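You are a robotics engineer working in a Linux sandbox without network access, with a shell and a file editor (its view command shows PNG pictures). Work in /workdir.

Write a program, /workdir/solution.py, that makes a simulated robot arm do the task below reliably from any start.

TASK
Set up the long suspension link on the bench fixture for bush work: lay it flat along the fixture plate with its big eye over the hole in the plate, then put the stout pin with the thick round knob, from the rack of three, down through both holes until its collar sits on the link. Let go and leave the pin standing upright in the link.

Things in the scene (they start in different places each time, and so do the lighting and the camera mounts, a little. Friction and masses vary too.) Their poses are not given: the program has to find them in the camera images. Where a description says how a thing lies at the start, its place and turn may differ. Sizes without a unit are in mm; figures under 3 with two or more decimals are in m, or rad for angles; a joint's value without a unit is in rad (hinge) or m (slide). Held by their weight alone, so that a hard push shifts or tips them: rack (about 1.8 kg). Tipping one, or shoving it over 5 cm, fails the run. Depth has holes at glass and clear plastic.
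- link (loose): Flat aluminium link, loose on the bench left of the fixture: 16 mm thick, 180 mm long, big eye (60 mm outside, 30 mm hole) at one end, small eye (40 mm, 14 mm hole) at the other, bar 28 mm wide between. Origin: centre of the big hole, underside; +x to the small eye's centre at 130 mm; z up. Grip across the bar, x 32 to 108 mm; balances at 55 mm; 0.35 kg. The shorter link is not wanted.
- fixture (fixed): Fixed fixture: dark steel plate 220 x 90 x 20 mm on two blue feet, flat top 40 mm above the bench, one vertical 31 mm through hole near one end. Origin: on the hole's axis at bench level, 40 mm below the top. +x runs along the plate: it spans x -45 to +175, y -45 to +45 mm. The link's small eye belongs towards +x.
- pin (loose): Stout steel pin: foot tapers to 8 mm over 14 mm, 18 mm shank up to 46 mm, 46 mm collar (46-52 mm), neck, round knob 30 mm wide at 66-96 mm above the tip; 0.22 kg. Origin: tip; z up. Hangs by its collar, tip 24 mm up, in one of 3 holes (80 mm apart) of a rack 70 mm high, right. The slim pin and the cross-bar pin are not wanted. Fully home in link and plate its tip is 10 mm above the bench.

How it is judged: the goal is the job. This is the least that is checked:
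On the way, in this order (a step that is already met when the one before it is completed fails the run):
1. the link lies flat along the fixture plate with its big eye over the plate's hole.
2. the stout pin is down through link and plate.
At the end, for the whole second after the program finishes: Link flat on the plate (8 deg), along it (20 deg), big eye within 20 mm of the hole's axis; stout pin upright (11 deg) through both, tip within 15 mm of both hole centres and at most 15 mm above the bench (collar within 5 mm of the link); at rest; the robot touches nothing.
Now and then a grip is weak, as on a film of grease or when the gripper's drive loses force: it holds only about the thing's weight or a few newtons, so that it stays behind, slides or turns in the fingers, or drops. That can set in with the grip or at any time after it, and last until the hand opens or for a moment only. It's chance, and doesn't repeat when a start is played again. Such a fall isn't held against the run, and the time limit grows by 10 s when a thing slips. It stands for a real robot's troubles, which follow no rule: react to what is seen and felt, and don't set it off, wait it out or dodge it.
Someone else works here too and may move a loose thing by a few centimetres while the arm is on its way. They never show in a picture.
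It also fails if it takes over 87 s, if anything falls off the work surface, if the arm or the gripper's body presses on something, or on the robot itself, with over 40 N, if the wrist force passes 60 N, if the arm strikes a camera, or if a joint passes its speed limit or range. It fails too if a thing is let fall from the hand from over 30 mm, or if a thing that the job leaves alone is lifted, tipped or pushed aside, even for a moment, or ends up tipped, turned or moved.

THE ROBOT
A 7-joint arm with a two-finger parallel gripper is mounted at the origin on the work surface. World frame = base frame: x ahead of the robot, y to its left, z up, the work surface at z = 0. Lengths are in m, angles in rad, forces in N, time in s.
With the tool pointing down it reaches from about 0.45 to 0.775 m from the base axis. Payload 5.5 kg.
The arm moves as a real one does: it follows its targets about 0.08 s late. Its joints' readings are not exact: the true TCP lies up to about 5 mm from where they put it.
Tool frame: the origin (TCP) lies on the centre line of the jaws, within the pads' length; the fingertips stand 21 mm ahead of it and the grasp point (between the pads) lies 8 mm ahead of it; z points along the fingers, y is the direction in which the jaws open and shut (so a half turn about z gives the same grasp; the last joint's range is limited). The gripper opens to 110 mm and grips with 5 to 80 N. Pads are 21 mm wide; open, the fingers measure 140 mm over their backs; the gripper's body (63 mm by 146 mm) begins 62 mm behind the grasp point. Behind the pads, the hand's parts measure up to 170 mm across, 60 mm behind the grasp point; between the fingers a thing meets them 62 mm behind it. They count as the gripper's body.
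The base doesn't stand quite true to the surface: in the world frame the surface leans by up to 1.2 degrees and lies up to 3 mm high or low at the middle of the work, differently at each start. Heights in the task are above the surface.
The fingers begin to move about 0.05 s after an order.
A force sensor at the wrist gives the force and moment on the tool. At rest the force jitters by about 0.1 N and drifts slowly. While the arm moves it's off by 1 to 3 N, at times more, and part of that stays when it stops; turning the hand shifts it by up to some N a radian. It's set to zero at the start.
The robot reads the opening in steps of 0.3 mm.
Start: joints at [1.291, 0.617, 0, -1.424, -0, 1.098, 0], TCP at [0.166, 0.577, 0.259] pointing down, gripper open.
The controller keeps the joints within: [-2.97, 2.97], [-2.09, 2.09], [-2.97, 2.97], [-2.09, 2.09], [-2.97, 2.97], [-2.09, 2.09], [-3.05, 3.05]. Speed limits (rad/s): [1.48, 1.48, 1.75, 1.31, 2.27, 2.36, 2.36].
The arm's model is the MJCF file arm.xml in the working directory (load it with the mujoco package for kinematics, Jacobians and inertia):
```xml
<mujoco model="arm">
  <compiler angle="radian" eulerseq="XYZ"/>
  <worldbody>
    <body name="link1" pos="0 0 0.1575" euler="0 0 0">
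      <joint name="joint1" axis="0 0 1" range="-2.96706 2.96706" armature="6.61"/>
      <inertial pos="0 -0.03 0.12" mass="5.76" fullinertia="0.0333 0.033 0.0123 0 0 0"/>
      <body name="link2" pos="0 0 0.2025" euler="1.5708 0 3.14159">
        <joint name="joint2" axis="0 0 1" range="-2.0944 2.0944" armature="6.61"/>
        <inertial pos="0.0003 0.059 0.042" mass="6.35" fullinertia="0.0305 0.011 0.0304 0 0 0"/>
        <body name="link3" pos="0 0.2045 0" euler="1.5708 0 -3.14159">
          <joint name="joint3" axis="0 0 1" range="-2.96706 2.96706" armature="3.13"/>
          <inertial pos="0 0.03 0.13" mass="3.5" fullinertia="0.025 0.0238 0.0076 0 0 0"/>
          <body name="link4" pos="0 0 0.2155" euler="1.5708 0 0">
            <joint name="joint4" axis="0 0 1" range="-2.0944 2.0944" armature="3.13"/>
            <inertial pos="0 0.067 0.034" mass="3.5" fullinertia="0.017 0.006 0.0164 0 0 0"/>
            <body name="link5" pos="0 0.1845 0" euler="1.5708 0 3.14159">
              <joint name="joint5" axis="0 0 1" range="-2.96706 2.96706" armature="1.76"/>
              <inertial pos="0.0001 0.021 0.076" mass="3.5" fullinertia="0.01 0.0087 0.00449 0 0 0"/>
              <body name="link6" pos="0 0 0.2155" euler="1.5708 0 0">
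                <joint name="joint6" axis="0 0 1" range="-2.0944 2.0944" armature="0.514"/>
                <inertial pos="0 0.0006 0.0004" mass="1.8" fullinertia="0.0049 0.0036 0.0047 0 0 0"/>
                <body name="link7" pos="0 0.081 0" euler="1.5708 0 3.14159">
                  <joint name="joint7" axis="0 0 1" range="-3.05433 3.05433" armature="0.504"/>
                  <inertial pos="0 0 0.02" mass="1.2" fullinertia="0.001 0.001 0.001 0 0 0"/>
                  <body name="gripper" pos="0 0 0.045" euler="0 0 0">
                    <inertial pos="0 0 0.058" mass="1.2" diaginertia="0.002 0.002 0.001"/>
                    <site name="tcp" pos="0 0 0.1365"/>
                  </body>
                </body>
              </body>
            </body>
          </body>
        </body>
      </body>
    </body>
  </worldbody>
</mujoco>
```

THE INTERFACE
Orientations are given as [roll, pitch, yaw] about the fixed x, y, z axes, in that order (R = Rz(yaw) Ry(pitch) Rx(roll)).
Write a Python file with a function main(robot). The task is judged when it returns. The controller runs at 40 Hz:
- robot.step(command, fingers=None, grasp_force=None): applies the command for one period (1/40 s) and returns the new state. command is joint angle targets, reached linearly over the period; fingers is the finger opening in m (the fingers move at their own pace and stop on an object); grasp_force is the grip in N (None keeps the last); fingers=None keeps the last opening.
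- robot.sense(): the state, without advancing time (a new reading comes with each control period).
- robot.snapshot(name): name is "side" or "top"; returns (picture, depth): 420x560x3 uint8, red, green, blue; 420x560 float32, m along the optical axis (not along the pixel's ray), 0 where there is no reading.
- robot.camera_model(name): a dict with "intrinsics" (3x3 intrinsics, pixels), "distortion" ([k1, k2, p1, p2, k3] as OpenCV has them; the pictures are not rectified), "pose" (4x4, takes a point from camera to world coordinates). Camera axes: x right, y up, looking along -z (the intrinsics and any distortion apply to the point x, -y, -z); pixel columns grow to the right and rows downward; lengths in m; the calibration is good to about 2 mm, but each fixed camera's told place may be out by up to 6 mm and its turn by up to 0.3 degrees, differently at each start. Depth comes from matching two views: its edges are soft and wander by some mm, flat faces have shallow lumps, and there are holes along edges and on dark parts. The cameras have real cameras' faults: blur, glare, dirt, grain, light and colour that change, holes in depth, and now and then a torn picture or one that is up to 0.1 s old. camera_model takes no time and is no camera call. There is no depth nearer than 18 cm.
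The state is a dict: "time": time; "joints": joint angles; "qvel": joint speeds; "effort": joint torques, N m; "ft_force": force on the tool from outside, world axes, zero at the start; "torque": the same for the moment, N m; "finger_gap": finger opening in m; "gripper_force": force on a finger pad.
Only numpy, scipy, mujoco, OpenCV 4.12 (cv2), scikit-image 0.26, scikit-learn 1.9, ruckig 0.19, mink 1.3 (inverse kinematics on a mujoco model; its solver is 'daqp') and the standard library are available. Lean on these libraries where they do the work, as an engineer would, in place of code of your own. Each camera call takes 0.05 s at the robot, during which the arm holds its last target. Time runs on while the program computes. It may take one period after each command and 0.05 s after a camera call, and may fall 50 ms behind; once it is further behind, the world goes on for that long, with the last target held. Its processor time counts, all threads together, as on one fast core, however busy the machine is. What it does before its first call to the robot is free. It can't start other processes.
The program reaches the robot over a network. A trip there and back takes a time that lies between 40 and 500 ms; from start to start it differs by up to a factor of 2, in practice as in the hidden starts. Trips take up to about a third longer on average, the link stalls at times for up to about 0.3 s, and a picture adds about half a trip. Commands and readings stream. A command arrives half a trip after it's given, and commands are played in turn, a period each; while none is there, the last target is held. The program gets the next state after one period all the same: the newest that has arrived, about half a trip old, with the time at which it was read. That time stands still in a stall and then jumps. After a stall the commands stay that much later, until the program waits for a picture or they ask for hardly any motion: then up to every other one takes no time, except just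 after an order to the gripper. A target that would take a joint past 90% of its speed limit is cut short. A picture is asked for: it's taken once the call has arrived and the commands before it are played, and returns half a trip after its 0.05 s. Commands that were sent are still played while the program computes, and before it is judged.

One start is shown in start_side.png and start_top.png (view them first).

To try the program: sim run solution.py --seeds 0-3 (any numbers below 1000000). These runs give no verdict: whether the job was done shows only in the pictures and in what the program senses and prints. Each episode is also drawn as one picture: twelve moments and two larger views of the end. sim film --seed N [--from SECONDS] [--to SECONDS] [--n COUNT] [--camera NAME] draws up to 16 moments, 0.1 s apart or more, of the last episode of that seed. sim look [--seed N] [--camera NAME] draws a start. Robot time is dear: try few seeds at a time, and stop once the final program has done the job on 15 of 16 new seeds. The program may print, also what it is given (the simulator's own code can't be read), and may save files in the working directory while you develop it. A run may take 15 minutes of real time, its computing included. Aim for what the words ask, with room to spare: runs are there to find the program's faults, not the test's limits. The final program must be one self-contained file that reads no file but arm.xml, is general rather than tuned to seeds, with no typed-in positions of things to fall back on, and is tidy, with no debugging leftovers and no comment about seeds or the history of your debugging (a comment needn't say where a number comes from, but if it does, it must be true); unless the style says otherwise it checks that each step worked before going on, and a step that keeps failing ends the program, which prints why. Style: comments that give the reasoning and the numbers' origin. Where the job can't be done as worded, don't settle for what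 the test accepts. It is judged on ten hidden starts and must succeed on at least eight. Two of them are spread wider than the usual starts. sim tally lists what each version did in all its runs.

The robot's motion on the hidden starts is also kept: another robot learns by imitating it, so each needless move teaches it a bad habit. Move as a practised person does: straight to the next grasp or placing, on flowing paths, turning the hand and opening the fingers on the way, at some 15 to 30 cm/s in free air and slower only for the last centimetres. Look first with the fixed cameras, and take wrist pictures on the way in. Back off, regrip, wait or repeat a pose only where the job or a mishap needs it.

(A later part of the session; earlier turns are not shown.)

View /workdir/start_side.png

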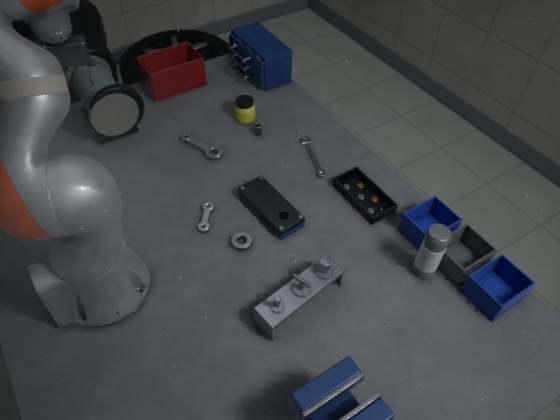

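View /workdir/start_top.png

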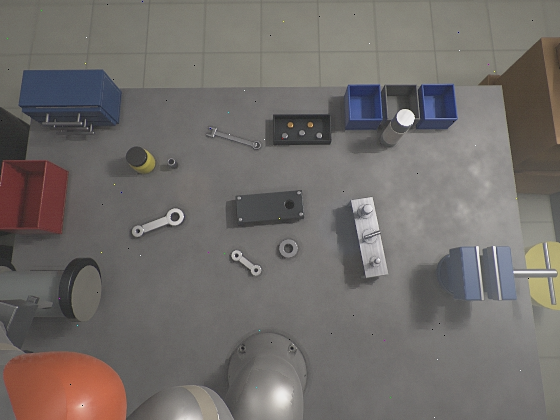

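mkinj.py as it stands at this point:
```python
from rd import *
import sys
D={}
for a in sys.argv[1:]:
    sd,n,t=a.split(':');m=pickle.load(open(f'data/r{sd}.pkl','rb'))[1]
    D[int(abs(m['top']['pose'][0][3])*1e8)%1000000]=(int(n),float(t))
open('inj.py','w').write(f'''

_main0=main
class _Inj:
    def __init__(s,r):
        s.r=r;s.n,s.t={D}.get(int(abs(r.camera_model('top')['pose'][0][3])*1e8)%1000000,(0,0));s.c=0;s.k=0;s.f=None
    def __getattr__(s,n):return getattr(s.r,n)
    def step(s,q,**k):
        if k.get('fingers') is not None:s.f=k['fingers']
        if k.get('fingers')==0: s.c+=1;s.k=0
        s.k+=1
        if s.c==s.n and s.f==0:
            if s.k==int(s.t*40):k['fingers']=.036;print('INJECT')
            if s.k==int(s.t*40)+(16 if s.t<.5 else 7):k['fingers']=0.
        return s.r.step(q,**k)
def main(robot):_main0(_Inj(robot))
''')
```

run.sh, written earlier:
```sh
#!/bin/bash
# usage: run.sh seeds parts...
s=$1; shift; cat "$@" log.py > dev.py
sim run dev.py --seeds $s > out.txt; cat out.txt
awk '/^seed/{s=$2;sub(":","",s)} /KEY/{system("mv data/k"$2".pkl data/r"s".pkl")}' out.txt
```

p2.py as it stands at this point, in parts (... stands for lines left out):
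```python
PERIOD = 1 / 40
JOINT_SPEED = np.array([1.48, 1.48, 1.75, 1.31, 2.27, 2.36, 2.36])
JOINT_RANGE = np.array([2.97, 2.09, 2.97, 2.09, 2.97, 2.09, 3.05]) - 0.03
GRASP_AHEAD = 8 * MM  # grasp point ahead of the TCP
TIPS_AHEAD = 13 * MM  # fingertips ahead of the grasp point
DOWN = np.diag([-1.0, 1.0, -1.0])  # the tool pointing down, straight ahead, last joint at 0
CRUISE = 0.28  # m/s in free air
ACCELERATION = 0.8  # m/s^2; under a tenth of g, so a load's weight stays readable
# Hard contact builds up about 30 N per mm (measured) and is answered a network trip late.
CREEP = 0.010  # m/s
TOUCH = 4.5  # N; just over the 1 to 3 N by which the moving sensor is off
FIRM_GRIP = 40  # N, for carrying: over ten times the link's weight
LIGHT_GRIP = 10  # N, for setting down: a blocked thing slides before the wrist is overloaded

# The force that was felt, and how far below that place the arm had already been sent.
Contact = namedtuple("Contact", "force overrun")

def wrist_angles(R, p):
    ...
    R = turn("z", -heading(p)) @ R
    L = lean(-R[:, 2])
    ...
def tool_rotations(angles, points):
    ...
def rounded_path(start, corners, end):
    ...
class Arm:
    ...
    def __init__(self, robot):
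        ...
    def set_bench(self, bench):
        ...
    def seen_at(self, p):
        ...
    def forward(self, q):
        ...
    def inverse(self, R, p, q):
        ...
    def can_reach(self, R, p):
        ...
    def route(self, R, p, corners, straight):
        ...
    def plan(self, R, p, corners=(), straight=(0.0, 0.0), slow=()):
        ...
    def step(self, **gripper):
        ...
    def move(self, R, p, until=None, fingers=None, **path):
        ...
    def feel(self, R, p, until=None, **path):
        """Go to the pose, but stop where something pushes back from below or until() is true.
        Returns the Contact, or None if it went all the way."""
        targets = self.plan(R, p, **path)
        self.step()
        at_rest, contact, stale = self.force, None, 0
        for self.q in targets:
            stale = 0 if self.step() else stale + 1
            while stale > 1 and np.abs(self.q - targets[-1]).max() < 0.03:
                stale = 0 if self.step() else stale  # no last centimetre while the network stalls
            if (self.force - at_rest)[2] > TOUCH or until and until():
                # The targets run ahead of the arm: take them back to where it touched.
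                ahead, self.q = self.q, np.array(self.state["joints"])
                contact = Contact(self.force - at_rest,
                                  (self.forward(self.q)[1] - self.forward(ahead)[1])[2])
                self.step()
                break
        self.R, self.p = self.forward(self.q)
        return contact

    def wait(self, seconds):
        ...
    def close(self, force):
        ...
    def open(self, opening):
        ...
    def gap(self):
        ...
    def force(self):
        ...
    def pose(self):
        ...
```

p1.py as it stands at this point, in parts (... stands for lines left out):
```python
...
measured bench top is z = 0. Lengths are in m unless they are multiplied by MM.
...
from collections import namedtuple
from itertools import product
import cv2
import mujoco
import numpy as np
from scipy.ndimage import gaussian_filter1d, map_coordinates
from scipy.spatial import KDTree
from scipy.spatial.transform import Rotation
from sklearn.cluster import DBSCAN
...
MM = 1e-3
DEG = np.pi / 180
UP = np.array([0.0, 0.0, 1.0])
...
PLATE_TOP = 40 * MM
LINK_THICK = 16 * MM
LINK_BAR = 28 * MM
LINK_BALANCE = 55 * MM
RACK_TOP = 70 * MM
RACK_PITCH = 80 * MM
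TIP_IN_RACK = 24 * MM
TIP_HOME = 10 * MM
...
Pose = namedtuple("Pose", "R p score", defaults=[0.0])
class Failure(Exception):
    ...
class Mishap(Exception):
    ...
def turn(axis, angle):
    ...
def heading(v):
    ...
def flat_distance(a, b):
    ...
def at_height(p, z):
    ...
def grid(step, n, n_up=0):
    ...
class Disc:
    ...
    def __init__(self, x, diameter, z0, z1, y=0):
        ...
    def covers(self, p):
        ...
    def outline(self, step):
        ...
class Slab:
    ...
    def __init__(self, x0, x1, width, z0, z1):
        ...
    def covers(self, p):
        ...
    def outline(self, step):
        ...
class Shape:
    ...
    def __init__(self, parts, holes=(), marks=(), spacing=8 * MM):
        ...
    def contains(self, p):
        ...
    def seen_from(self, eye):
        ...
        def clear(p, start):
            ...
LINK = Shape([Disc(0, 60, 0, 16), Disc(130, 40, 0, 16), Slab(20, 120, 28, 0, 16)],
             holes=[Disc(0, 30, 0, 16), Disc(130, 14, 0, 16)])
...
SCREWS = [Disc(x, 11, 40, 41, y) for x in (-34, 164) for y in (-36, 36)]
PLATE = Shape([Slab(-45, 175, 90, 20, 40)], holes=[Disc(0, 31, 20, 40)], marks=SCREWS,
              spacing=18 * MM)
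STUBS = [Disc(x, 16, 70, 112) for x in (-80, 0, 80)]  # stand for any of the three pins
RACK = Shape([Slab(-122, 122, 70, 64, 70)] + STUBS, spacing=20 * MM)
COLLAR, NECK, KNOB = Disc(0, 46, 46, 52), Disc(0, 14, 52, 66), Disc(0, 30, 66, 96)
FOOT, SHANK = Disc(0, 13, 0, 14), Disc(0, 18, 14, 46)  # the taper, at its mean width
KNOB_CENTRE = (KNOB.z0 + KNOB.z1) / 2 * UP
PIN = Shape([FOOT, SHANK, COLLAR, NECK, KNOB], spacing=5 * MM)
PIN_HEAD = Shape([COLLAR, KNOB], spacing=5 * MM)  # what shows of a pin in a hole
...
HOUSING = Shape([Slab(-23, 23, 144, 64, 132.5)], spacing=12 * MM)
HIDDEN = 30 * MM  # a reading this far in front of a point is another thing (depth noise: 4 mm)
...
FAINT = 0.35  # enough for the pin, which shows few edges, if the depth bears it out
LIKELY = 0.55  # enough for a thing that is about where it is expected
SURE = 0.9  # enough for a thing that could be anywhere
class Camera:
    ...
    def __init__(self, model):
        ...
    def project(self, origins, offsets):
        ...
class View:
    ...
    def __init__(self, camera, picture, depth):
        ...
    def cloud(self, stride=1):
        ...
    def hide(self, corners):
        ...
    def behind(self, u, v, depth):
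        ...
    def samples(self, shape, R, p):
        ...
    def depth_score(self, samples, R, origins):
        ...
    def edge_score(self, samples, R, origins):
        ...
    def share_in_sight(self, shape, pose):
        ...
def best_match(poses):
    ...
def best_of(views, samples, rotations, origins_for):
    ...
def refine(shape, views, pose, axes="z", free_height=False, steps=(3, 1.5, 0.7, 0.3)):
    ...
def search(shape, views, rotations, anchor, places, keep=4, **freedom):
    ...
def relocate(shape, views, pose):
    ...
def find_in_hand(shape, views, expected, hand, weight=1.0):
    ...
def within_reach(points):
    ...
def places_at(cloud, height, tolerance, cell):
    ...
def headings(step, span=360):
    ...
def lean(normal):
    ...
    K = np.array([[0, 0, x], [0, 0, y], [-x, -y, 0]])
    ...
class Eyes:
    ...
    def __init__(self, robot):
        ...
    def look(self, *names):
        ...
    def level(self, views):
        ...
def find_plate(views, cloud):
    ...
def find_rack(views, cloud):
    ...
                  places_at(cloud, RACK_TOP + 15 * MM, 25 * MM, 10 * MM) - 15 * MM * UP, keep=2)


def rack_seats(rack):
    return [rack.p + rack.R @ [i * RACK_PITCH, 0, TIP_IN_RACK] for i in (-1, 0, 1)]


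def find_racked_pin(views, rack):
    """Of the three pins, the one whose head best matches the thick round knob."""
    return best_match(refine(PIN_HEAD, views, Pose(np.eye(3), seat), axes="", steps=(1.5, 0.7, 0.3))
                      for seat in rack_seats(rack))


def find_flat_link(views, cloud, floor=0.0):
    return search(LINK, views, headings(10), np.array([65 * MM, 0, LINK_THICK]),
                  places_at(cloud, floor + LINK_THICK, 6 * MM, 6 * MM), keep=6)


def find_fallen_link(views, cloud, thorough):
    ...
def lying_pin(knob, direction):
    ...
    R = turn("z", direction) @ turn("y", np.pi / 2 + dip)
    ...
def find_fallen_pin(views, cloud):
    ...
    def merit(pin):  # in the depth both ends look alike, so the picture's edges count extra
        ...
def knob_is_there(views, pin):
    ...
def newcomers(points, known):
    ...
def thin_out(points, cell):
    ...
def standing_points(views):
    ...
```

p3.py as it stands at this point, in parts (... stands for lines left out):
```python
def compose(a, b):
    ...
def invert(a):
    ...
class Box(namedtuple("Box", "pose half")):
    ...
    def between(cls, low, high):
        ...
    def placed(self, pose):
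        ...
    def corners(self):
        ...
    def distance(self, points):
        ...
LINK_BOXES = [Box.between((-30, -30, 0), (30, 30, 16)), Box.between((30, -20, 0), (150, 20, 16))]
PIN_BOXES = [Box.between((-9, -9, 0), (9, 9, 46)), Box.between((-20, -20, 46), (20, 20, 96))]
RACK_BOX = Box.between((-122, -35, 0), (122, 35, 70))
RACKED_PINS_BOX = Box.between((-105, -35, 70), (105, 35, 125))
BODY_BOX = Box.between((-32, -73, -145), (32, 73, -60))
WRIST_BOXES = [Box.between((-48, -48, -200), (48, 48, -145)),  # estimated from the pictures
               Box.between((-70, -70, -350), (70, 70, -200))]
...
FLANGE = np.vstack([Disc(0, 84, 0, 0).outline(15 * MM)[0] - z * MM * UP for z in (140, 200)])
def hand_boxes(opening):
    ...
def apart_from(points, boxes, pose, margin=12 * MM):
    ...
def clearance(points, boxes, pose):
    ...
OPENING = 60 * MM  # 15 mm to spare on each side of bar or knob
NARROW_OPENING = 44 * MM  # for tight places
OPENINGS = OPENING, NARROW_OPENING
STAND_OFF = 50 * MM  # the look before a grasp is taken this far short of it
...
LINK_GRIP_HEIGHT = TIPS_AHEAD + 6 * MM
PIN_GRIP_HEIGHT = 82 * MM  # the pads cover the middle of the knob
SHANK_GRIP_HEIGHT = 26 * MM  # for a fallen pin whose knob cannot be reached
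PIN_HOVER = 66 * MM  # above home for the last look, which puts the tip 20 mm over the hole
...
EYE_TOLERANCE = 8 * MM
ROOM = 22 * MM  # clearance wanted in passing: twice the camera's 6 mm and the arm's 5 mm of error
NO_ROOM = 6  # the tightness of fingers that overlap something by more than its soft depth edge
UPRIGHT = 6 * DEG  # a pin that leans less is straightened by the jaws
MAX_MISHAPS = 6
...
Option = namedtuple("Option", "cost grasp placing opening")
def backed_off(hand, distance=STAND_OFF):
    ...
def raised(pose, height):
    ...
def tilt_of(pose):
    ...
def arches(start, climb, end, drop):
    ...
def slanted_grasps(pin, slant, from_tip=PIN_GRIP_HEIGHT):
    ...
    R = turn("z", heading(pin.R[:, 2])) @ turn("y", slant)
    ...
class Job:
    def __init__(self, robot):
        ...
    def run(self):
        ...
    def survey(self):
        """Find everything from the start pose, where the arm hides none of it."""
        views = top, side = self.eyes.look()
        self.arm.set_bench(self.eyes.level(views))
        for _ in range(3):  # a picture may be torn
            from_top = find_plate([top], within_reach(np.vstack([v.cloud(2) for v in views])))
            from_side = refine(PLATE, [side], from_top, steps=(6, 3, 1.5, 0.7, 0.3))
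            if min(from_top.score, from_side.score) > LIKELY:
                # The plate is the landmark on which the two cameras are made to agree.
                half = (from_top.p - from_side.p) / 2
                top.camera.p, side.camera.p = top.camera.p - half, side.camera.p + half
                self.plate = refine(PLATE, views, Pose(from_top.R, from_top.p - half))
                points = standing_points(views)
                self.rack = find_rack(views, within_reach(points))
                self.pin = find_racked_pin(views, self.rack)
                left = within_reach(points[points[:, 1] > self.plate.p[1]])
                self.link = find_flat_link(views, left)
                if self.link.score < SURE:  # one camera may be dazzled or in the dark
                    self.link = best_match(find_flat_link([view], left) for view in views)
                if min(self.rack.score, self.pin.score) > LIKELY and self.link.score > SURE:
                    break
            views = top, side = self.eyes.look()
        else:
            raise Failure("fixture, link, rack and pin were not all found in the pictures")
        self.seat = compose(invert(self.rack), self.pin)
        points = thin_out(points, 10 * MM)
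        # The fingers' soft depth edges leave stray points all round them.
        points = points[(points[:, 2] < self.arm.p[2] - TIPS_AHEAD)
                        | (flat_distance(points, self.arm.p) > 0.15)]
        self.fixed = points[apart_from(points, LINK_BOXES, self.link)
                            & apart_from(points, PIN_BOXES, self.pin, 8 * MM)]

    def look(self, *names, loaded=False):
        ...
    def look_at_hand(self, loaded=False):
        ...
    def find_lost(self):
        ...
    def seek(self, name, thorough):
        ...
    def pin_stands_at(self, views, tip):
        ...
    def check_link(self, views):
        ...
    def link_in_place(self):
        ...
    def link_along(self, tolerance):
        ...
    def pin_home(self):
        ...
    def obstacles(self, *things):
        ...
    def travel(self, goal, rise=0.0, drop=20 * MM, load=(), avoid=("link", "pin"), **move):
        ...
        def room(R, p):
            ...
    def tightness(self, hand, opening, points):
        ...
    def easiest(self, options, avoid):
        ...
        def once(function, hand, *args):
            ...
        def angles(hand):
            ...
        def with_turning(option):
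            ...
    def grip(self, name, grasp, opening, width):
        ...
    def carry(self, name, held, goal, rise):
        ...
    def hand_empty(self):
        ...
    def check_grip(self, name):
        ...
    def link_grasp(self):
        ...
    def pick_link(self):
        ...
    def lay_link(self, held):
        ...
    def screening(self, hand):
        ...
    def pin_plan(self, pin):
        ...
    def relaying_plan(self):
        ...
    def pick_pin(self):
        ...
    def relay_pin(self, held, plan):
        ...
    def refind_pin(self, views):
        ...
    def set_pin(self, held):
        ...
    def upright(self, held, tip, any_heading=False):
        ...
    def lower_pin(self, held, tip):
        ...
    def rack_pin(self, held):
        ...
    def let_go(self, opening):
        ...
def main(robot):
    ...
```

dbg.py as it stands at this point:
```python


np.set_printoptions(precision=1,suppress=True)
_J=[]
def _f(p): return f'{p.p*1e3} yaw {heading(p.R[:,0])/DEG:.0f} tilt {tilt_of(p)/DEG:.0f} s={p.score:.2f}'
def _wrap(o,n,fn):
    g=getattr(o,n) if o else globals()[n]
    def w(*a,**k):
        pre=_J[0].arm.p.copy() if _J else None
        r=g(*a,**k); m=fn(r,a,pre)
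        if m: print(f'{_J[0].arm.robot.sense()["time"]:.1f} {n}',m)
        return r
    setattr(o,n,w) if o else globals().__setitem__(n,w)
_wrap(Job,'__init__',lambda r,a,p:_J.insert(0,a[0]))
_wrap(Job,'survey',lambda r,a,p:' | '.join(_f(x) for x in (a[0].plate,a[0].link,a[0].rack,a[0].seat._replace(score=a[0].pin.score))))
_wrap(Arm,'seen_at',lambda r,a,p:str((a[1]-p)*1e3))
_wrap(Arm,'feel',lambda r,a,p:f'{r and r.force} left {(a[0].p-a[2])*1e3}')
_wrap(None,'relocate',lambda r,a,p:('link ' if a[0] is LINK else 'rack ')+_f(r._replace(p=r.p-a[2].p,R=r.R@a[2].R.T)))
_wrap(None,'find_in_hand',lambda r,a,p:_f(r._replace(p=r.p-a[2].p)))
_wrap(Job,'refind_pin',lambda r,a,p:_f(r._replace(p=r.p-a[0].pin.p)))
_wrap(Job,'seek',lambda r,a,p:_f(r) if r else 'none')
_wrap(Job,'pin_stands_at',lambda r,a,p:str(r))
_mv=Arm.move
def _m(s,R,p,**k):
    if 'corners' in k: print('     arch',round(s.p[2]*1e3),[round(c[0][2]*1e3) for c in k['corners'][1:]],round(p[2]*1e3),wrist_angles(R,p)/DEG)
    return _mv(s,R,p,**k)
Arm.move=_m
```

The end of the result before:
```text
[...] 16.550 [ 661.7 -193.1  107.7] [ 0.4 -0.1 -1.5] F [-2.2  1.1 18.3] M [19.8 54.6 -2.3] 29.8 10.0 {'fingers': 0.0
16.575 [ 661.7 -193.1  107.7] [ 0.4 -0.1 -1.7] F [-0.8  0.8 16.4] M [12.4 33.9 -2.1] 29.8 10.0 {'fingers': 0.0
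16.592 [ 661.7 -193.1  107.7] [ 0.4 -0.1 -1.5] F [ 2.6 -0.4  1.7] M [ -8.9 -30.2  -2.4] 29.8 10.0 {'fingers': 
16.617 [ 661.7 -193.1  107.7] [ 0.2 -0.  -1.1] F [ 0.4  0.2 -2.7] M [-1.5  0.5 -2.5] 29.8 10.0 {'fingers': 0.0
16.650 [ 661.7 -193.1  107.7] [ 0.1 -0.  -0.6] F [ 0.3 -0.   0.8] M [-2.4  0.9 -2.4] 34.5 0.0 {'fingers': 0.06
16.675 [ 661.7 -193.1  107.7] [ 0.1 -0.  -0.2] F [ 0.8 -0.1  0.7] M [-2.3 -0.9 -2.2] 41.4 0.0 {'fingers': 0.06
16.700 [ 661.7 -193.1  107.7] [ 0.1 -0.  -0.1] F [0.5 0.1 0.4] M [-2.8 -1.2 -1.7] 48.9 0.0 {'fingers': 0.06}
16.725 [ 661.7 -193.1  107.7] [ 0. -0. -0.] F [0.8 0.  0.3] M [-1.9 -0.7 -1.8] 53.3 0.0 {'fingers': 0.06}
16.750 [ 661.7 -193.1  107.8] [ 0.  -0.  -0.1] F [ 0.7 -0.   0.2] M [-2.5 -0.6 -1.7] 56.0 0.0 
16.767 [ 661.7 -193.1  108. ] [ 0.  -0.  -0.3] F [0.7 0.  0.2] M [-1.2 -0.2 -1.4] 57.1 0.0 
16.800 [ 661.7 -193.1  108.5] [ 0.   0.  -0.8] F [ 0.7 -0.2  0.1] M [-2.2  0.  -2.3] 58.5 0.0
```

```bash
cd /workdir; python - <<'E'
def rep(s,a,b):
    assert a in s,a
    return s.replace(a,b)
s=open('p2.py').read()
s=rep(s,"TOUCH = 4.5  # N; just over the 1 to 3 N by which the moving sensor is off","TOUCH = 6.0  # N; twice the 3 N by which the moving sensor may be off")
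s=rep(s,"        at_rest, contact, stale = self.force, None, 0\n","        at_rest, contact, stale = [self.force], None, 0\n")
s=rep(s,"            if (self.force - at_rest)[2] > TOUCH","            if len(at_rest) < 5:  # these readings were taken before the arm set off\n                at_rest.append(self.force)\n            push = self.force - np.median(at_rest, axis=0)\n            if push[2] > TOUCH")
s=rep(s,"""Contact(self.force - at_rest,
                                  (self""","Contact(push, (self")
open('p2.py','w').write(s)
s=open('p1.py').read()
a=s.index("def find_racked_pin");b=s.index("def find_flat_link")
s=s[:a]+'''def find_racked_pin(views, rack, cloud):
    """Of the three pins, the one whose head best matches the round knob and has the most bulk."""
    pins = [refine(PIN_HEAD, views, Pose(np.eye(3), seat), axes="", steps=(1.5, 0.7, 0.3))
            for seat in rack_seats(rack)]
    heads = cloud[abs(cloud[:, 2] - TIP_IN_RACK - KNOB.z1) < 20 * MM]
    bulk = np.array([(flat_distance(heads, pin.p) < KNOB.r + 3 * MM).sum() for pin in pins])
    return pins[np.argmax([pin.score for pin in pins] + 0.5 * bulk / max(bulk.max(), 1))]


'''+s[b:]
open('p1.py','w').write(s)
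s=open('p3.py').read()
s=rep(s,"find_racked_pin(views, self.rack)","find_racked_pin(views, self.rack, points)")
open('p3.py','w').write(s)
E
python mkinj.py 100:11:0 101:12:0 102:1:2.0 103:1:1.85 104:2:1.6
cat >> inj.py <<'E'
_i0=_Inj.__init__
def _i1(s,r):
    _i0(s,r);c={}
    def first(k):c[k]=c.get(k,0)+1;return c[k]==1
    if s.n==11:
        f=Job.lower_pin;Job.lower_pin=lambda j,h,t:f(j,h,t+first(0)*np.array([.018,0,0]))
    if s.n==12:
        f=find_in_hand;g=Job.check_link
        def fi(*a):
            r=f(*a);return r._replace(p=r.p+first(0)*np.array([.016,0,0]))
        globals()['find_in_hand']=fi;Job.check_link=lambda j,v:first(1) or g(j,v)
_Inj.__init__=_i1
E
./run.sh 100-104 p1.py p2.py p3.py dbg.py inj.py | grep -vE "KEY|feel None|survey|seen_at|stands_at False|rack \[|arch|printed"
```

```text
seed 100: ran (19.81 s, 0.55 s of it while the program computed)
  peaks (forces smoothed over 0.04 s; joint_speed as a share of its limit): {'wrist_N': 21.42, 'joint_speed': 0.38}
    3.6 relocate link [-1.  -1.2  0. ] yaw 0 tilt 0 s=1.09
    7.8 find_in_hand [-1.5  1.1  0. ] yaw 77 tilt 0 s=1.31
    8.7 feel [-4.4  0.8 17.8] left [-0.1  0.   4.6]
    11.0 relocate link [ 1.5 -2.1  0. ] yaw -0 tilt 0 s=1.78
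    11.1 refind_pin [ 2.4 -2.   0. ] yaw 0 tilt 0 s=1.01
    14.0 find_in_hand [1.4 1.7 0. ] yaw 20 tilt 0 s=0.90
    14.0 relocate link [-1.5 -0.1  0. ] yaw 0 tilt 0 s=1.30
    14.8 feel [ 1.   0.2 25.2] left [ 0.1 -0.  52.7]
    15.6 find_in_hand [-0.4  1.5  0. ] yaw 20 tilt 0 s=0.76
    15.6 relocate link [-0.1  1.2  0. ] yaw 0 tilt 0 s=1.41
    17.3 feel [-1.2  0.1  6.1] left [-0.1  0.  10.2]
    18.5 pin_stands_at True
    Done: the link lies on the fixture and the pin stands in it.
seed 101: ran (35.75 s, 0.53 s of it while the program computed)
  peaks (forces smoothed over 0.04 s; joint_speed as a share of its limit): {'wrist_N': 20.43, 'joint_speed': 0.44}
    3.7 relocate link [0.3 0.4 0. ] yaw 2 tilt 0 s=1.02
    7.2 find_in_hand [-1.2  0.2  0. ] yaw 92 tilt 0 s=1.29
    8.2 feel [-1.5 -0.1 11.8] left [-0.1  0.   5. ]
    11.0 refind_pin [-0.   0.7  0. ] yaw 0 tilt 0 s=1.01
    14.6 find_in_hand [1.5 0.3 0. ] yaw 20 tilt 0 s=0.58
    14.6 relocate link [-16.5  -1.5   0. ] yaw 0 tilt 0 s=1.48
    18.0 feel [-2.9  1.9 22.5] left [ 0.   0.  16.6]
    At 18.9 s: the link shifted while the pin was fetched.
    21.3 relocate link [0.9 0.7 0. ] yaw 1 tilt 0 s=1.38
    23.9 find_in_hand [-1.9  0.4  0. ] yaw 92 tilt 0 s=1.31
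    24.7 feel [-1.1 -0.2  6.9] left [-0.1 -0.   6.1]
    27.6 relocate link [1.8 1.5 0. ] yaw -1 tilt 0 s=1.71
    27.6 refind_pin [-2.2  2.1  0. ] yaw -0 tilt 0 s=1.17
    31.3 find_in_hand [1.  1.4 0. ] yaw 20 tilt 0 s=0.75
    31.3 relocate link [-1.5 -1.2  0. ] yaw 0 tilt 0 s=1.47
    33.3 feel [-1.2 -1.2 10.1] left [-0.  -0.   6.8]
    34.4 pin_stands_at True
    Done: the link lies on the fixture and the pin stands in it.
seed 102: ran (23.47 s, 0.62 s of it while the program computed)
  peaks (forces smoothed over 0.04 s; joint_speed as a share of its limit): {'wrist_N': 21.5, 'joint_speed': 0.42}; upsets: ['link was moved 26 mm at 2.0 s']
    3.3 relocate link [-25.5   8.1   0. ] yaw -1 tilt 0 s=1.10
    INJECT
    At 7.2 s: the link slipped out of the fingers.
    8.1 seek [567.6   7.3   0. ] yaw 78 tilt 0 s=1.46
    9.6 relocate link [-0.7  0.1  0. ] yaw 0 tilt 0 s=1.32
    12.7 find_in_hand [ 1.2 -0.3  0. ] yaw 84 tilt 0 s=1.40
    13.4 feel [-3.7  0.5 14.3] left [-0.1  0.   6.1]
    15.9 relocate link [1.2 1.5 0. ] yaw -0 tilt 0 s=1.48
    16.0 refind_pin [-1.1 -3.1  0. ] yaw 0 tilt 0 s=1.21
    19.1 find_in_hand [1.5 0.  0. ] yaw 20 tilt 0 s=0.92
    19.1 relocate link [-0.5 -2.2  0. ] yaw -0 tilt 0 s=1.31
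    21.0 feel [-3.2  0.8 13.5] left [-0.1  0.   6.9]
    22.1 pin_stands_at True
    Done: the link lies on the fixture and the pin stands in it.
seed 103: ran (26.33 s, 0.82 s of it while the program computed)
  peaks (forces smoothed over 0.04 s; joint_speed as a share of its limit): {'wrist_N': 20.32, 'joint_speed': 0.7}; upsets: ['link was moved 18 mm at 1.8 s']
    3.2 relocate link [ -1. -18.   0.] yaw -0 tilt 0 s=1.07
    INJECT
    At 6.8 s: the link slipped out of the fingers.
    7.7 seek none
    10.4 seek [453.6  99.8   0. ] yaw 66 tilt 0 s=1.47
    12.6 relocate link [-1.9 -0.9  0. ] yaw -2 tilt 0 s=1.00
    16.0 find_in_hand [0.1 1.8 0. ] yaw 101 tilt 0 s=1.32
    16.7 feel [-2.5  0.4  9.8] left [-0.1  0.   6.7]
    19.0 relocate link [1.  0.5 0. ] yaw 1 tilt 0 s=1.74
    19.0 refind_pin [ 1.1 -0.3  0. ] yaw 0 tilt 0 s=0.90
    21.8 find_in_hand [0.7 3.1 0. ] yaw -0 tilt 0 s=0.79
    21.8 relocate link [-0.2 -0.5  0. ] yaw 0 tilt 0 s=1.49
    23.9 feel [-1.9  0.7  9.3] left [-0.1  0.   6.2]
    25.0 pin_stands_at True
    Done: the link lies on the fixture and the pin stands in it.
seed 104: ran (41.96 s, 2.53 s of it while the program computed)
  peaks (forces smoothed over 0.04 s; joint_speed as a share of its limit): {'wrist_N': 19.51, 'joint_speed': 0.7}
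    3.6 relocate link [-1.   0.3  0. ] yaw 0 tilt 0 s=1.16
    6.9 find_in_hand [-2.9 -1.4  0. ] yaw 79 tilt 0 s=1.53
    7.7 feel [-2.5 -0.5 10.7] left [-0.1  0.   5.8]
    10.2 relocate link [ 1.5 -0.3  0. ] yaw -0 tilt 0 s=1.63
    10.3 refind_pin [-2.4 -1.   0. ] yaw 0 tilt 0 s=1.17
    INJECT
    At 13.1 s: the pin slipped out of the fingers.
    13.9 relocate link [-1.5  2.5  0. ] yaw -2 tilt 0 s=1.40
    13.9 seek none
    16.4 relocate link [0.7 0.5 0. ] yaw 1 tilt 0 s=1.67
    16.8 seek [ 560.5 -199.5   31.9] yaw 89 tilt 100 s=0.79
    17.2 relocate link [ 0.5 -0.   0. ] yaw 0 tilt 0 s=1.64
    17.6 seek [ 561.3 -199.4   31.9] yaw 89 tilt 100 s=0.68
    20.7 relocate link [-0.4  0.1  0. ] yaw -0 tilt 0 s=1.59
    20.7 refind_pin [-0.8 -0.8  0. ] yaw 89 tilt 100 s=0.89
    At 27.0 s: the pin had to be laid down afresh to get at it.
    27.5 relocate link [ 0.9 -0.1  0. ] yaw 0 tilt 0 s=1.82
    27.5 seek none
    30.1 relocate link [-0.5 -0.1  0. ] yaw 0 tilt 0 s=1.68
    30.4 seek [ 410.6 -267.6   31.9] yaw -113 tilt 100 s=0.94
    30.8 relocate link [0. 0. 0.] yaw 0 tilt 0 s=1.63
    31.2 seek [ 406.5 -265.8   31.9] yaw -116 tilt 100 s=1.02
    33.4 refind_pin [-0.7  0.7  0. ] yaw -116 tilt 100 s=0.84
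    37.9 find_in_hand [1.  0.8 0. ] yaw -116 tilt 0 s=0.88
    37.9 relocate link [-0.1 -1.5  0. ] yaw -0 tilt 0 s=1.21
    39.4 feel [-1.3 -0.7  9.5] left [-0.1 -0.  10.4]
    40.6 pin_stands_at True
    Done: the link lies on the fixture and the pin stands in it.
seed 100 drawn, picture: /workdir/pics/film_57_100.png
seed 101 drawn, picture: /workdir/pics/film_57_101.png
seed 102 drawn, picture: /workdir/pics/film_57_102.png
seed 103 drawn, picture: /workdir/pics/film_57_103.png
seed 104 drawn, picture: /workdir/pics/film_57_104.png
5 run
```

```bash
cd /workdir; cat p1.py p2.py p3.py > solution.py; python - <<'E'
import re,ast
s=open('solution.py').read();t=ast.parse(s)
names={n.name for n in ast.walk(t) if isinstance(n,(ast.FunctionDef,ast.ClassDef))}|set(re.findall(r'^([A-Z_]+) =',s,re.M))
print([n for n in names if len(re.findall(r'\b'+n+r'\b',s))<2],[i for i,l in enumerate(s.split('\n')) if len(l)>100],len(s.split('\n')))
E
grep -n "#" p1.py p2.py | cut -c1-140; grep -n -i "seed\|debug" solution.py
```

```text
['main'] [] 1482
p1.py:23:cv2.setNumThreads(1)  # processor time is charged for all threads together
p1.py:29:# Sizes from the task's description.
p1.py:39:# A thing's rotation and origin and, if it was seen, how well its shape matched there.
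p1.py:72:# ------------------------------------------------------------------------- shapes
p1.py:104:        # Equally many on each side: only the short ends fix a long slab's place lengthwise.
p1.py:123:            p, n = part.outline(4 * MM)  # about one point a pixel
p1.py:128:            # Depth edges are soft, so free air is sampled three pixels from the wall.
p1.py:132:            if part.z1 - part.z0 > 50 * MM:  # walls this tall show in the depth too
p1.py:140:        for mark in marks:  # too flat for the depth, but plain in the picture
p1.py:162:                # A tall cylinder also shows its flank and two silhouette lines.
p1.py:180:# The plate's four screw heads and the rack's outline were measured in the pictures.
p1.py:184:STUBS = [Disc(x, 16, 70, 112) for x in (-80, 0, 80)]  # stand for any of the three pins
p1.py:187:FOOT, SHANK = Disc(0, 13, 0, 14), Disc(0, 18, 14, 46)  # the taper, at its mean width
p1.py:190:PIN_HEAD = Shape([COLLAR, KNOB], spacing=5 * MM)  # what shows of a pin in a hole
p1.py:191:# The gripper's housing above the grasp point, inside its rounded edges, as measured in pictures.
p1.py:195:# ------------------------------------------------------------------------- vision
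p1.py:197:HIDDEN = 30 * MM  # a reading this far in front of a point is another thing (depth noise: 4 mm)
p1.py:198:# Match scores: a shape in its true place gets about 0.8 (poor light) to 1.8, bare bench 0.
p1.py:199:FAINT = 0.35  # enough for the pin, which shows few edges, if the depth bears it out
p1.py:200:LIKELY = 0.55  # enough for a thing that is about where it is expected
p1.py:201:SURE = 0.9  # enough for a thing that could be anywhere
p1.py:234:        # Gradients are scaled by the local contrast plus the picture's grain, so that an
p1.py:235:        # edge counts about the same in a dark picture as in a glaring one.
p1.py:253:        cv2.fillConvexPoly(self.depth, hull, MM)  # a reading right at the lens
p1.py:271:        gap /= np.float32(LINK_THICK)  # the smallest step that has to be told apart
p1.py:287:        # 0.25 is about what a bare bench gives, so hidden edges neither gain nor lose.
p1.py:404:        middle = np.array([0.6, 0.0, 0.0])  # of the arm's reach
p1.py:418:        # The bench is within 3 mm of z = 0, which is better known than a camera's
p1.py:419:        # height (6 mm and more), so the measured height gets only a third of the weight.
p1.py:427:    # Only the hole tells the ends apart, so the other way round gets a full try too.
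p1.py:489:        tips = (places - COLLAR.z1 * R[:, 2]) * [1, 1, 0] + p[2] * UP  # its collar at each place
p1.py:493:    def merit(pin):  # in the depth both ends look alike, so the picture's edges count extra
p1.py:510:    return len(gaps) >= 8 and np.percentile(gaps, 35) < 18 * MM  # without it: 35 mm and more
p1.py:518:    # A real surface gives one camera some 25 points within 10 mm; stray points lie thinner.
p1.py:538:        # Above the depth noise, below the forearm, and outside the robot's base.
p2.py:3:# ------------------------------------------------------------------------- motion
p2.py:8:GRASP_AHEAD = 8 * MM  # grasp point ahead of the TCP
p2.py:9:TIPS_AHEAD = 13 * MM  # fingertips ahead of the grasp point
p2.py:10:DOWN = np.diag([-1.0, 1.0, -1.0])  # the tool pointing down, straight ahead, last joint at 0
p2.py:11:CRUISE = 0.28  # m/s in free air
p2.py:12:ACCELERATION = 0.8  # m/s^2; under a tenth of g, so a load's weight stays readable
p2.py:13:# Hard contact builds up about 30 N per mm (measured) and is answered a network trip late.
p2.py:14:CREEP = 0.010  # m/s
p2.py:15:TOUCH = 6.0  # N; twice the 3 N by which the moving sensor may be off
p2.py:16:FIRM_GRIP = 40  # N, for carrying: over ten times the link's weight
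p2.py:17:LIGHT_GRIP = 10  # N, for setting down: a blocked thing slides before the wrist is overloaded
p2.py:19:# The force that was felt, and how far below that place the arm had already been sent.
p2.py:48:            share = 0.5 if shared else 1.0  # two rounded corners get half a leg each
p2.py:103:        q = np.array([heading(p), 0.7, 0, -1.5, 0, 0.9, 0])  # mid-reach, tool down
p2.py:131:        # A turn counts as the way that the link's far end, 0.1 m out, travels.
p2.py:147:        targets = gaussian_filter1d(targets, 1.5, axis=0, mode="nearest")  # softens the jerk
p2.py:167:            rate -= braking * PERIOD / 0.2  # to a stop in 0.2 s
p2.py:180:                stale = 0 if self.step() else stale  # no last centimetre while the network stalls
p2.py:181:            if len(at_rest) < 5:  # these readings were taken before the arm set off
p2.py:185:                # The targets run ahead of the arm: take them back to where it touched.
```

```bash
cd /workdir; sed -i "s/under a tenth of g, so a load's weight stays readable/under a tenth of g, so it adds little to the load on the grip/" p2.py
sed -i 's/^# The plate.s four screw heads and the rack.s outline were measured in the pictures./# The plate'"'"'s screw heads and the rack'"'"'s outline were measured in pictures; the neck is estimated./' p1.py
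cat p1.py p2.py p3.py > solution.py; sim run solution.py --seeds 200-207; sim run solution.py --seeds 208-215
```

```text
seed 200: ran (18.1 s, 0.35 s of it while the program computed)
  peaks (forces smoothed over 0.04 s; joint_speed as a share of its limit): {'wrist_N': 19.82, 'joint_speed': 0.51}
  printed:
    Done: the link lies on the fixture and the pin stands in it.
seed 201: ran (18.75 s, 0.31 s of it while the program computed)
  peaks (forces smoothed over 0.04 s; joint_speed as a share of its limit): {'wrist_N': 19.64, 'joint_speed': 0.7}
  printed:
    Done: the link lies on the fixture and the pin stands in it.
seed 202: ran (16.81 s, 0.35 s of it while the program computed)
  peaks (forces smoothed over 0.04 s; joint_speed as a share of its limit): {'wrist_N': 19.5, 'joint_speed': 0.61}
  printed:
    Done: the link lies on the fixture and the pin stands in it.
seed 203: ran (17.6 s, 0.33 s of it while the program computed)
  peaks (forces smoothed over 0.04 s; joint_speed as a share of its limit): {'wrist_N': 20.64, 'joint_speed': 0.7}; upsets: ['link was moved 23 mm at 2.0 s']
  printed:
    Done: the link lies on the fixture and the pin stands in it.
seed 204: ran (18.82 s, 0.35 s of it while the program computed)
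  peaks (forces smoothed over 0.04 s; joint_speed as a share of its limit): {'wrist_N': 21.18, 'joint_speed': 0.56}
  printed:
    Done: the link lies on the fixture and the pin stands in it.
seed 205: ran (18.92 s, 0.28 s of it while the program computed)
  peaks (forces smoothed over 0.04 s; joint_speed as a share of its limit): {'wrist_N': 22.19, 'joint_speed': 0.7}; upsets: ['link was moved 21 mm at 2.3 s']
  printed:
    Done: the link lies on the fixture and the pin stands in it.
seed 206: ran (18.14 s, 0.38 s of it while the program computed)
  peaks (forces smoothed over 0.04 s; joint_speed as a share of its limit): {'wrist_N': 19.0, 'joint_speed': 0.7}; upsets: ['link was moved 22 mm at 2.5 s']
  printed:
    Done: the link lies on the fixture and the pin stands in it.
seed 207: ran (17.72 s, 0.35 s of it while the program computed)
  peaks (forces smoothed over 0.04 s; joint_speed as a share of its limit): {'wrist_N': 20.64, 'joint_speed': 0.45}; upsets: ['link was moved 16 mm at 2.3 s']
  printed:
    Done: the link lies on the fixture and the pin stands in it.
seed 200 drawn, picture: /workdir/pics/film_65_200.png
seed 201 drawn, picture: /workdir/pics/film_65_201.png
seed 202 drawn, picture: /workdir/pics/film_65_202.png
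seed 203 drawn, picture: /workdir/pics/film_65_203.png
seed 204 drawn, picture: /workdir/pics/film_65_204.png
seed 205 drawn, picture: /workdir/pics/film_65_205.png
seed 206 drawn, picture: /workdir/pics/film_65_206.png
seed 207 drawn, picture: /workdir/pics/film_65_207.png
8 run
seed 208: ran (19.07 s, 0.34 s of it while the program computed)
  peaks (forces smoothed over 0.04 s; joint_speed as a share of its limit): {'wrist_N': 19.27, 'joint_speed': 0.49}
  printed:
    Done: the link lies on the fixture and the pin stands in it.
seed 209: ran (17.97 s, 0.4 s of it while the program computed)
  peaks (forces smoothed over 0.04 s; joint_speed as a share of its limit): {'wrist_N': 19.74, 'joint_speed': 0.47}
  printed:
    Done: the link lies on the fixture and the pin stands in it.
seed 210: ran (18.7 s, 0.33 s of it while the program computed)
  peaks (forces smoothed over 0.04 s; joint_speed as a share of its limit): {'wrist_N': 18.15, 'joint_speed': 0.7}; upsets: ['link was moved 23 mm at 2.1 s']
  printed:
    Done: the link lies on the fixture and the pin stands in it.
seed 211: ran (19.46 s, 0.33 s of it while the program computed)
  peaks (forces smoothed over 0.04 s; joint_speed as a share of its limit): {'wrist_N': 17.88, 'joint_speed': 0.7}; upsets: ['link was moved 22 mm at 2.6 s']
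  printed:
    Done: the link lies on the fixture and the pin stands in it.
seed 212: ran (18.09 s, 0.34 s of it while the program computed)
  peaks (forces smoothed over 0.04 s; joint_speed as a share of its limit): {'wrist_N': 44.33, 'joint_speed': 0.54}
  printed:
    Done: the link lies on the fixture and the pin stands in it.
seed 213: ran (18.65 s, 0.43 s of it while the program computed)
  peaks (forces smoothed over 0.04 s; joint_speed as a share of its limit): {'wrist_N': 20.44, 'joint_speed': 0.33}
  printed:
    Done: the link lies on the fixture and the pin stands in it.
seed 214: ran (19.17 s, 0.33 s of it while the program computed)
  peaks (forces smoothed over 0.04 s; joint_speed as a share of its limit): {'wrist_N': 18.96, 'joint_speed': 0.7}; upsets: ['link was moved 24 mm at 2.3 s']
  printed:
    Done: the link lies on the fixture and the pin stands in it.
seed 215: ran (18.05 s, 0.41 s of it while the program computed)
  peaks (forces smoothed over 0.04 s; joint_speed as a share of its limit): {'wrist_N': 18.14, 'joint_speed': 0.47}; upsets: ['link was moved 25 mm at 2.4 s']
  printed:
    At 9.3 s: the pin is no longer where it was seen.
    Done: the link lies on the fixture and the pin stands in it.
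seed 208 drawn, picture: /workdir/pics/film_73_208.png
seed 209 drawn, picture: /workdir/pics/film_73_209.png
seed 210 drawn, picture: /workdir/pics/film_73_210.png
seed 211 drawn, picture: /workdir/pics/film_73_211.png
seed 212 drawn, picture: /workdir/pics/film_73_212.png
seed 213 drawn, picture: /workdir/pics/film_73_213.png
seed 214 drawn, picture: /workdir/pics/film_73_214.png
seed 215 drawn, picture: /workdir/pics/film_73_215.png
8 run
```

```bash
cd /workdir; python - <<'E'
import cv2,glob,numpy as np
o=[]
for s in range(200,216):
    im=cv2.imread(glob.glob(f'pics/film_*_{s}.png')[0])[830:1050,820:1070]
    im=cv2.resize(np.clip(im*(245/np.percentile(im,99.5)),0,255).astype('uint8'),None,fx=1.8,fy=1.8,interpolation=cv2.INTER_CUBIC);cv2.putText(im,str(s),(5,20),0,.7,(0,255,255),2);o.append(im)
cv2.imwrite('a.png',np.vstack([np.hstack(o[i:i+4]) for i in range(0,16,4)]))
E
sim film --seed 212 --from 4 --to 17 --n 16; sim tally | tail -25
```

View /workdir/a.png

View /workdir/pics/film_73_212.png

```text
picture: /workdir/pics/part_1_212.png
version 1, cap.py: 6 runs, on seeds 0-5; peak wrist force 0 N, highest fall 0 mm, largest shift of a thing to be left alone 0 mm
version 2, dev.py: 3 runs, on seeds 0-2; peak wrist force 77 N, highest fall 0 mm, largest shift of a thing to be left alone 0 mm
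version 3, dev.py: 4 runs, on seeds 1-4; peak wrist force 64 N, highest fall 0 mm, largest shift of a thing to be left alone 0 mm
version 4, dev.py: 3 runs, on seeds 1,4-5; peak wrist force 37 N, highest fall 8 mm, largest shift of a thing to be left alone 6 mm
version 5, dev.py: 4 runs, on seeds 0-3; peak wrist force 23 N, highest fall 0 mm, largest shift of a thing to be left alone 0 mm
version 6, dev.py: 8 runs, on seeds 4-11; peak wrist force 22 N, highest fall 0 mm, largest shift of a thing to be left alone 1 mm
version 7, dev.py: 6 runs, on seeds 0-5; peak wrist force 22 N, highest fall 83 mm, largest shift of a thing to be left alone 1 mm
version 8, dev.py: 6 runs, on seeds 4-9; peak wrist force 61 N, highest fall 78 mm, largest shift of a thing to be left alone 3 mm
version 9, dev.py: 4 runs, on seeds 4-7; peak wrist force 19 N, highest fall 98 mm, largest shift of a thing to be left alone 0 mm
version 10, dev.py: 8 runs, on seeds 100-107; peak wrist force 22 N, highest fall 0 mm, largest shift of a thing to be left alone 2 mm
version 11, dev.py: 5 runs, on seeds 100-104; peak wrist force 22 N, highest fall 85 mm, largest shift of a thing to be left alone 4 mm
version 12, solution.py as it stands: 16 runs, on seeds 200-215; peak wrist force 44 N, highest fall 0 mm, largest shift of a thing to be left alone 0 mm
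```

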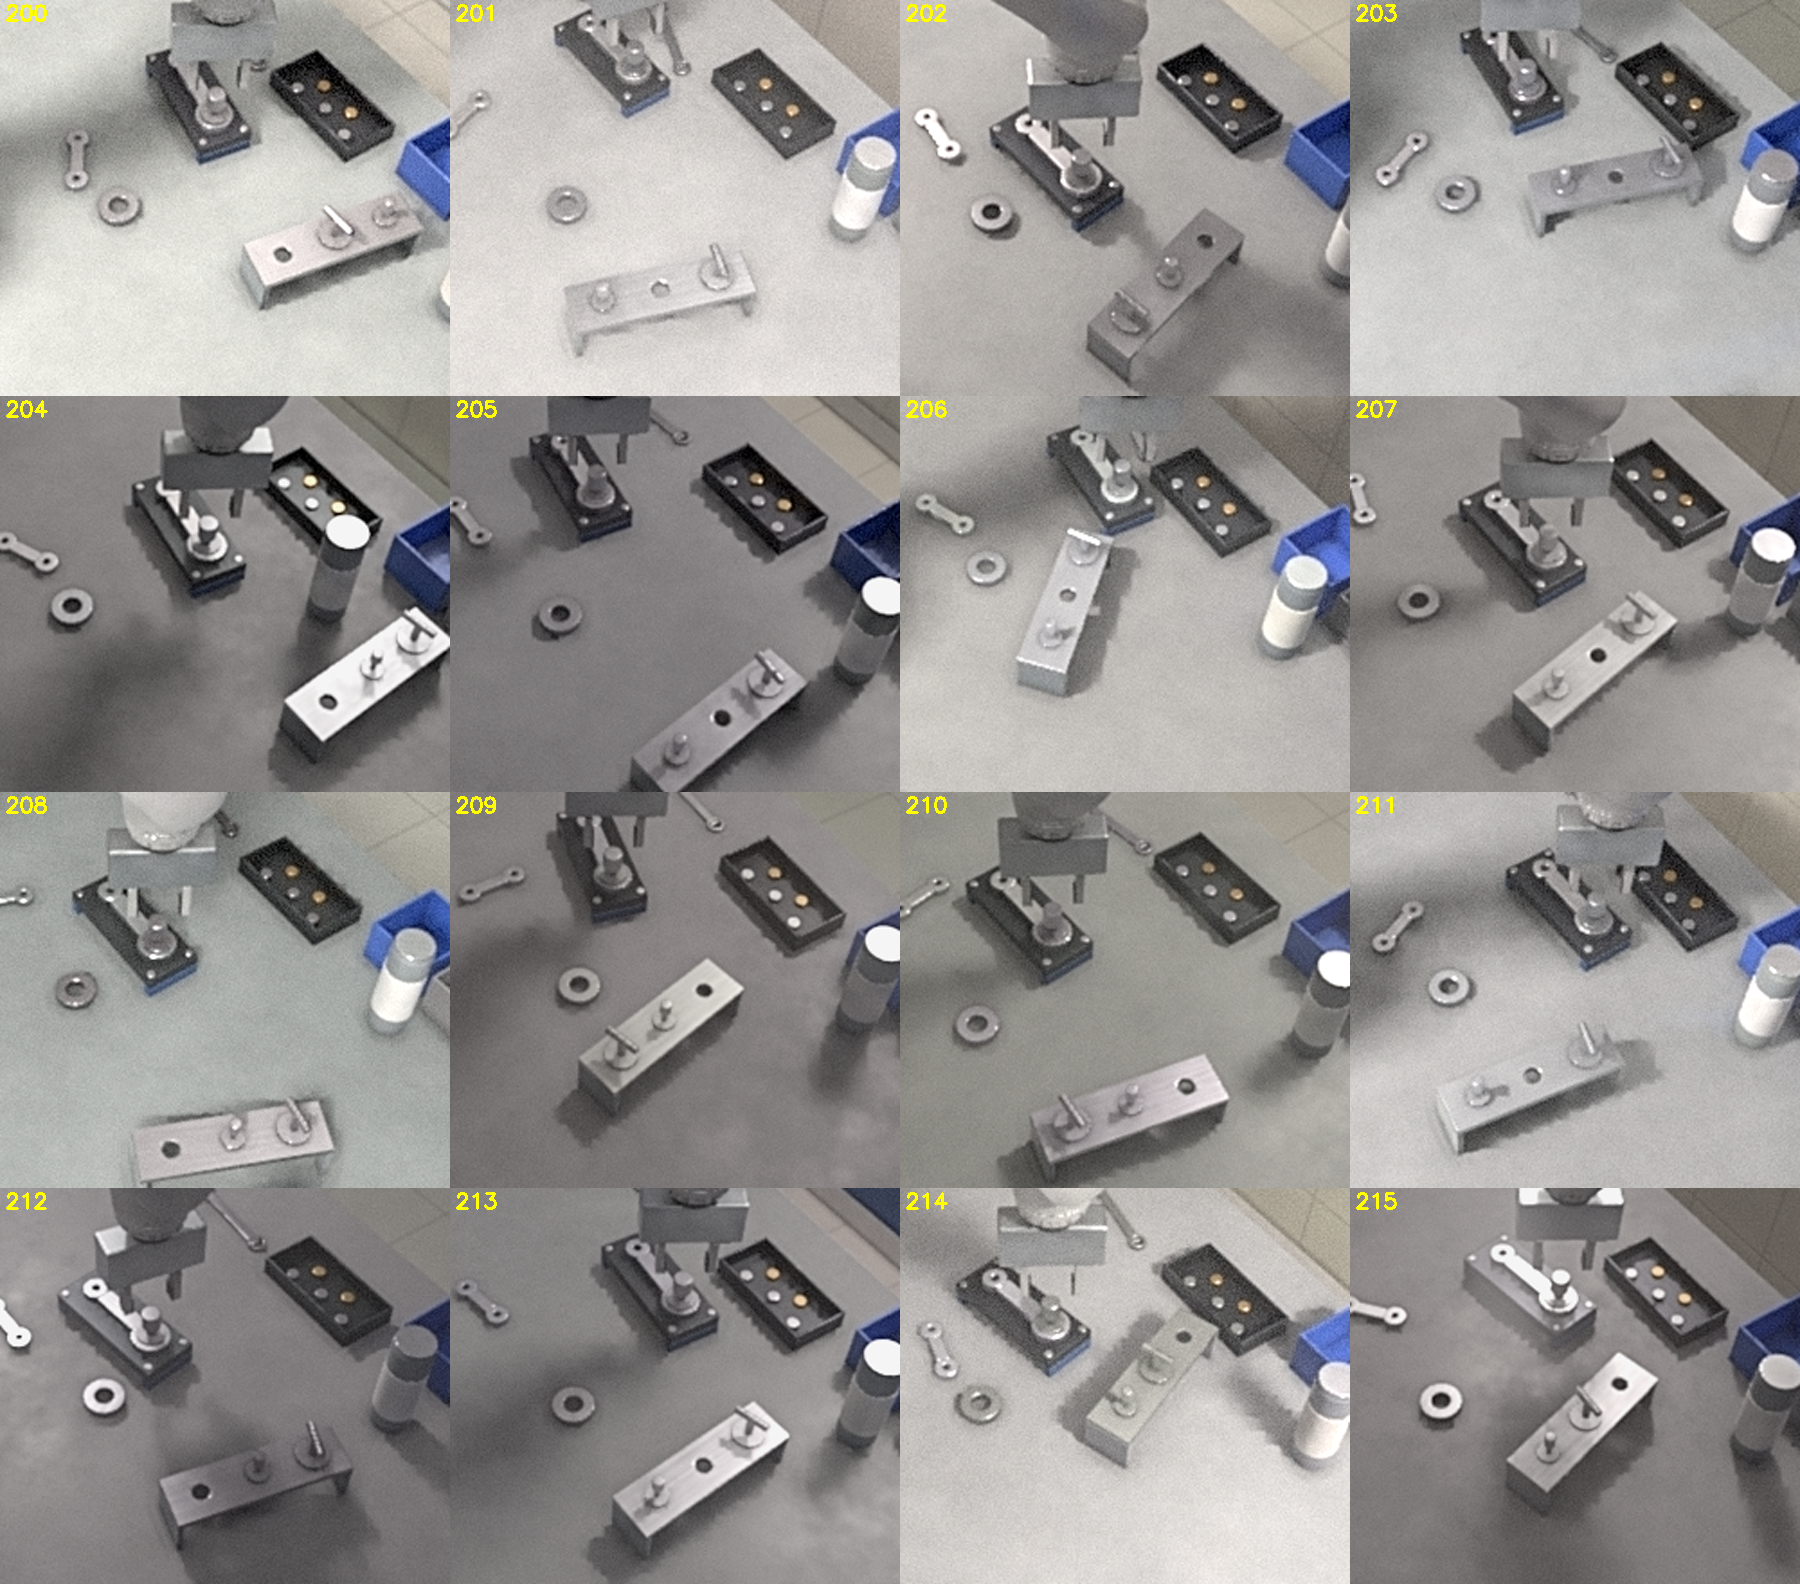

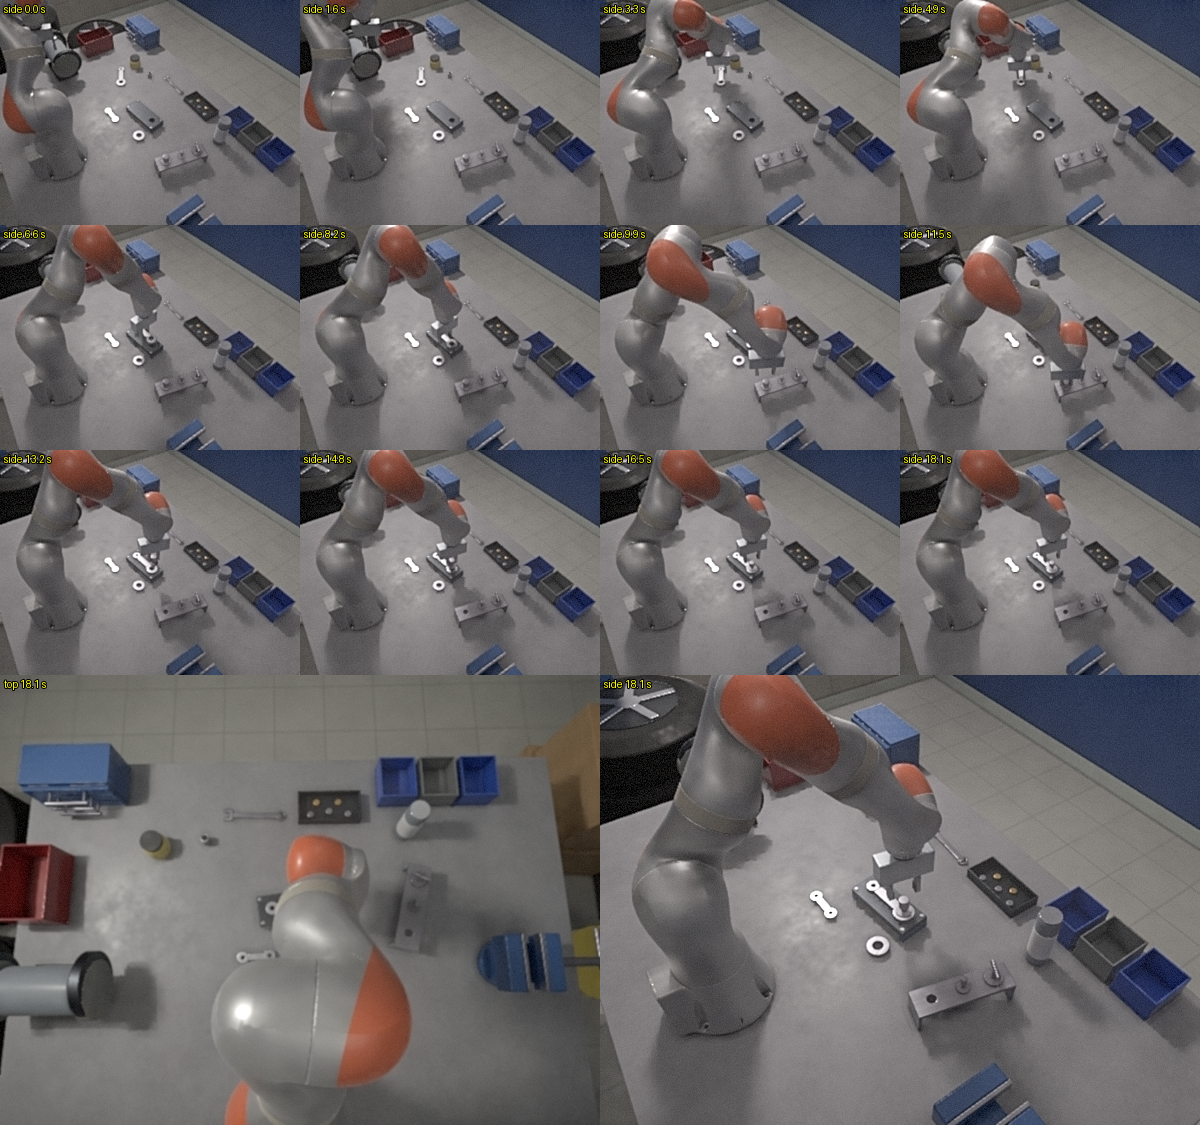

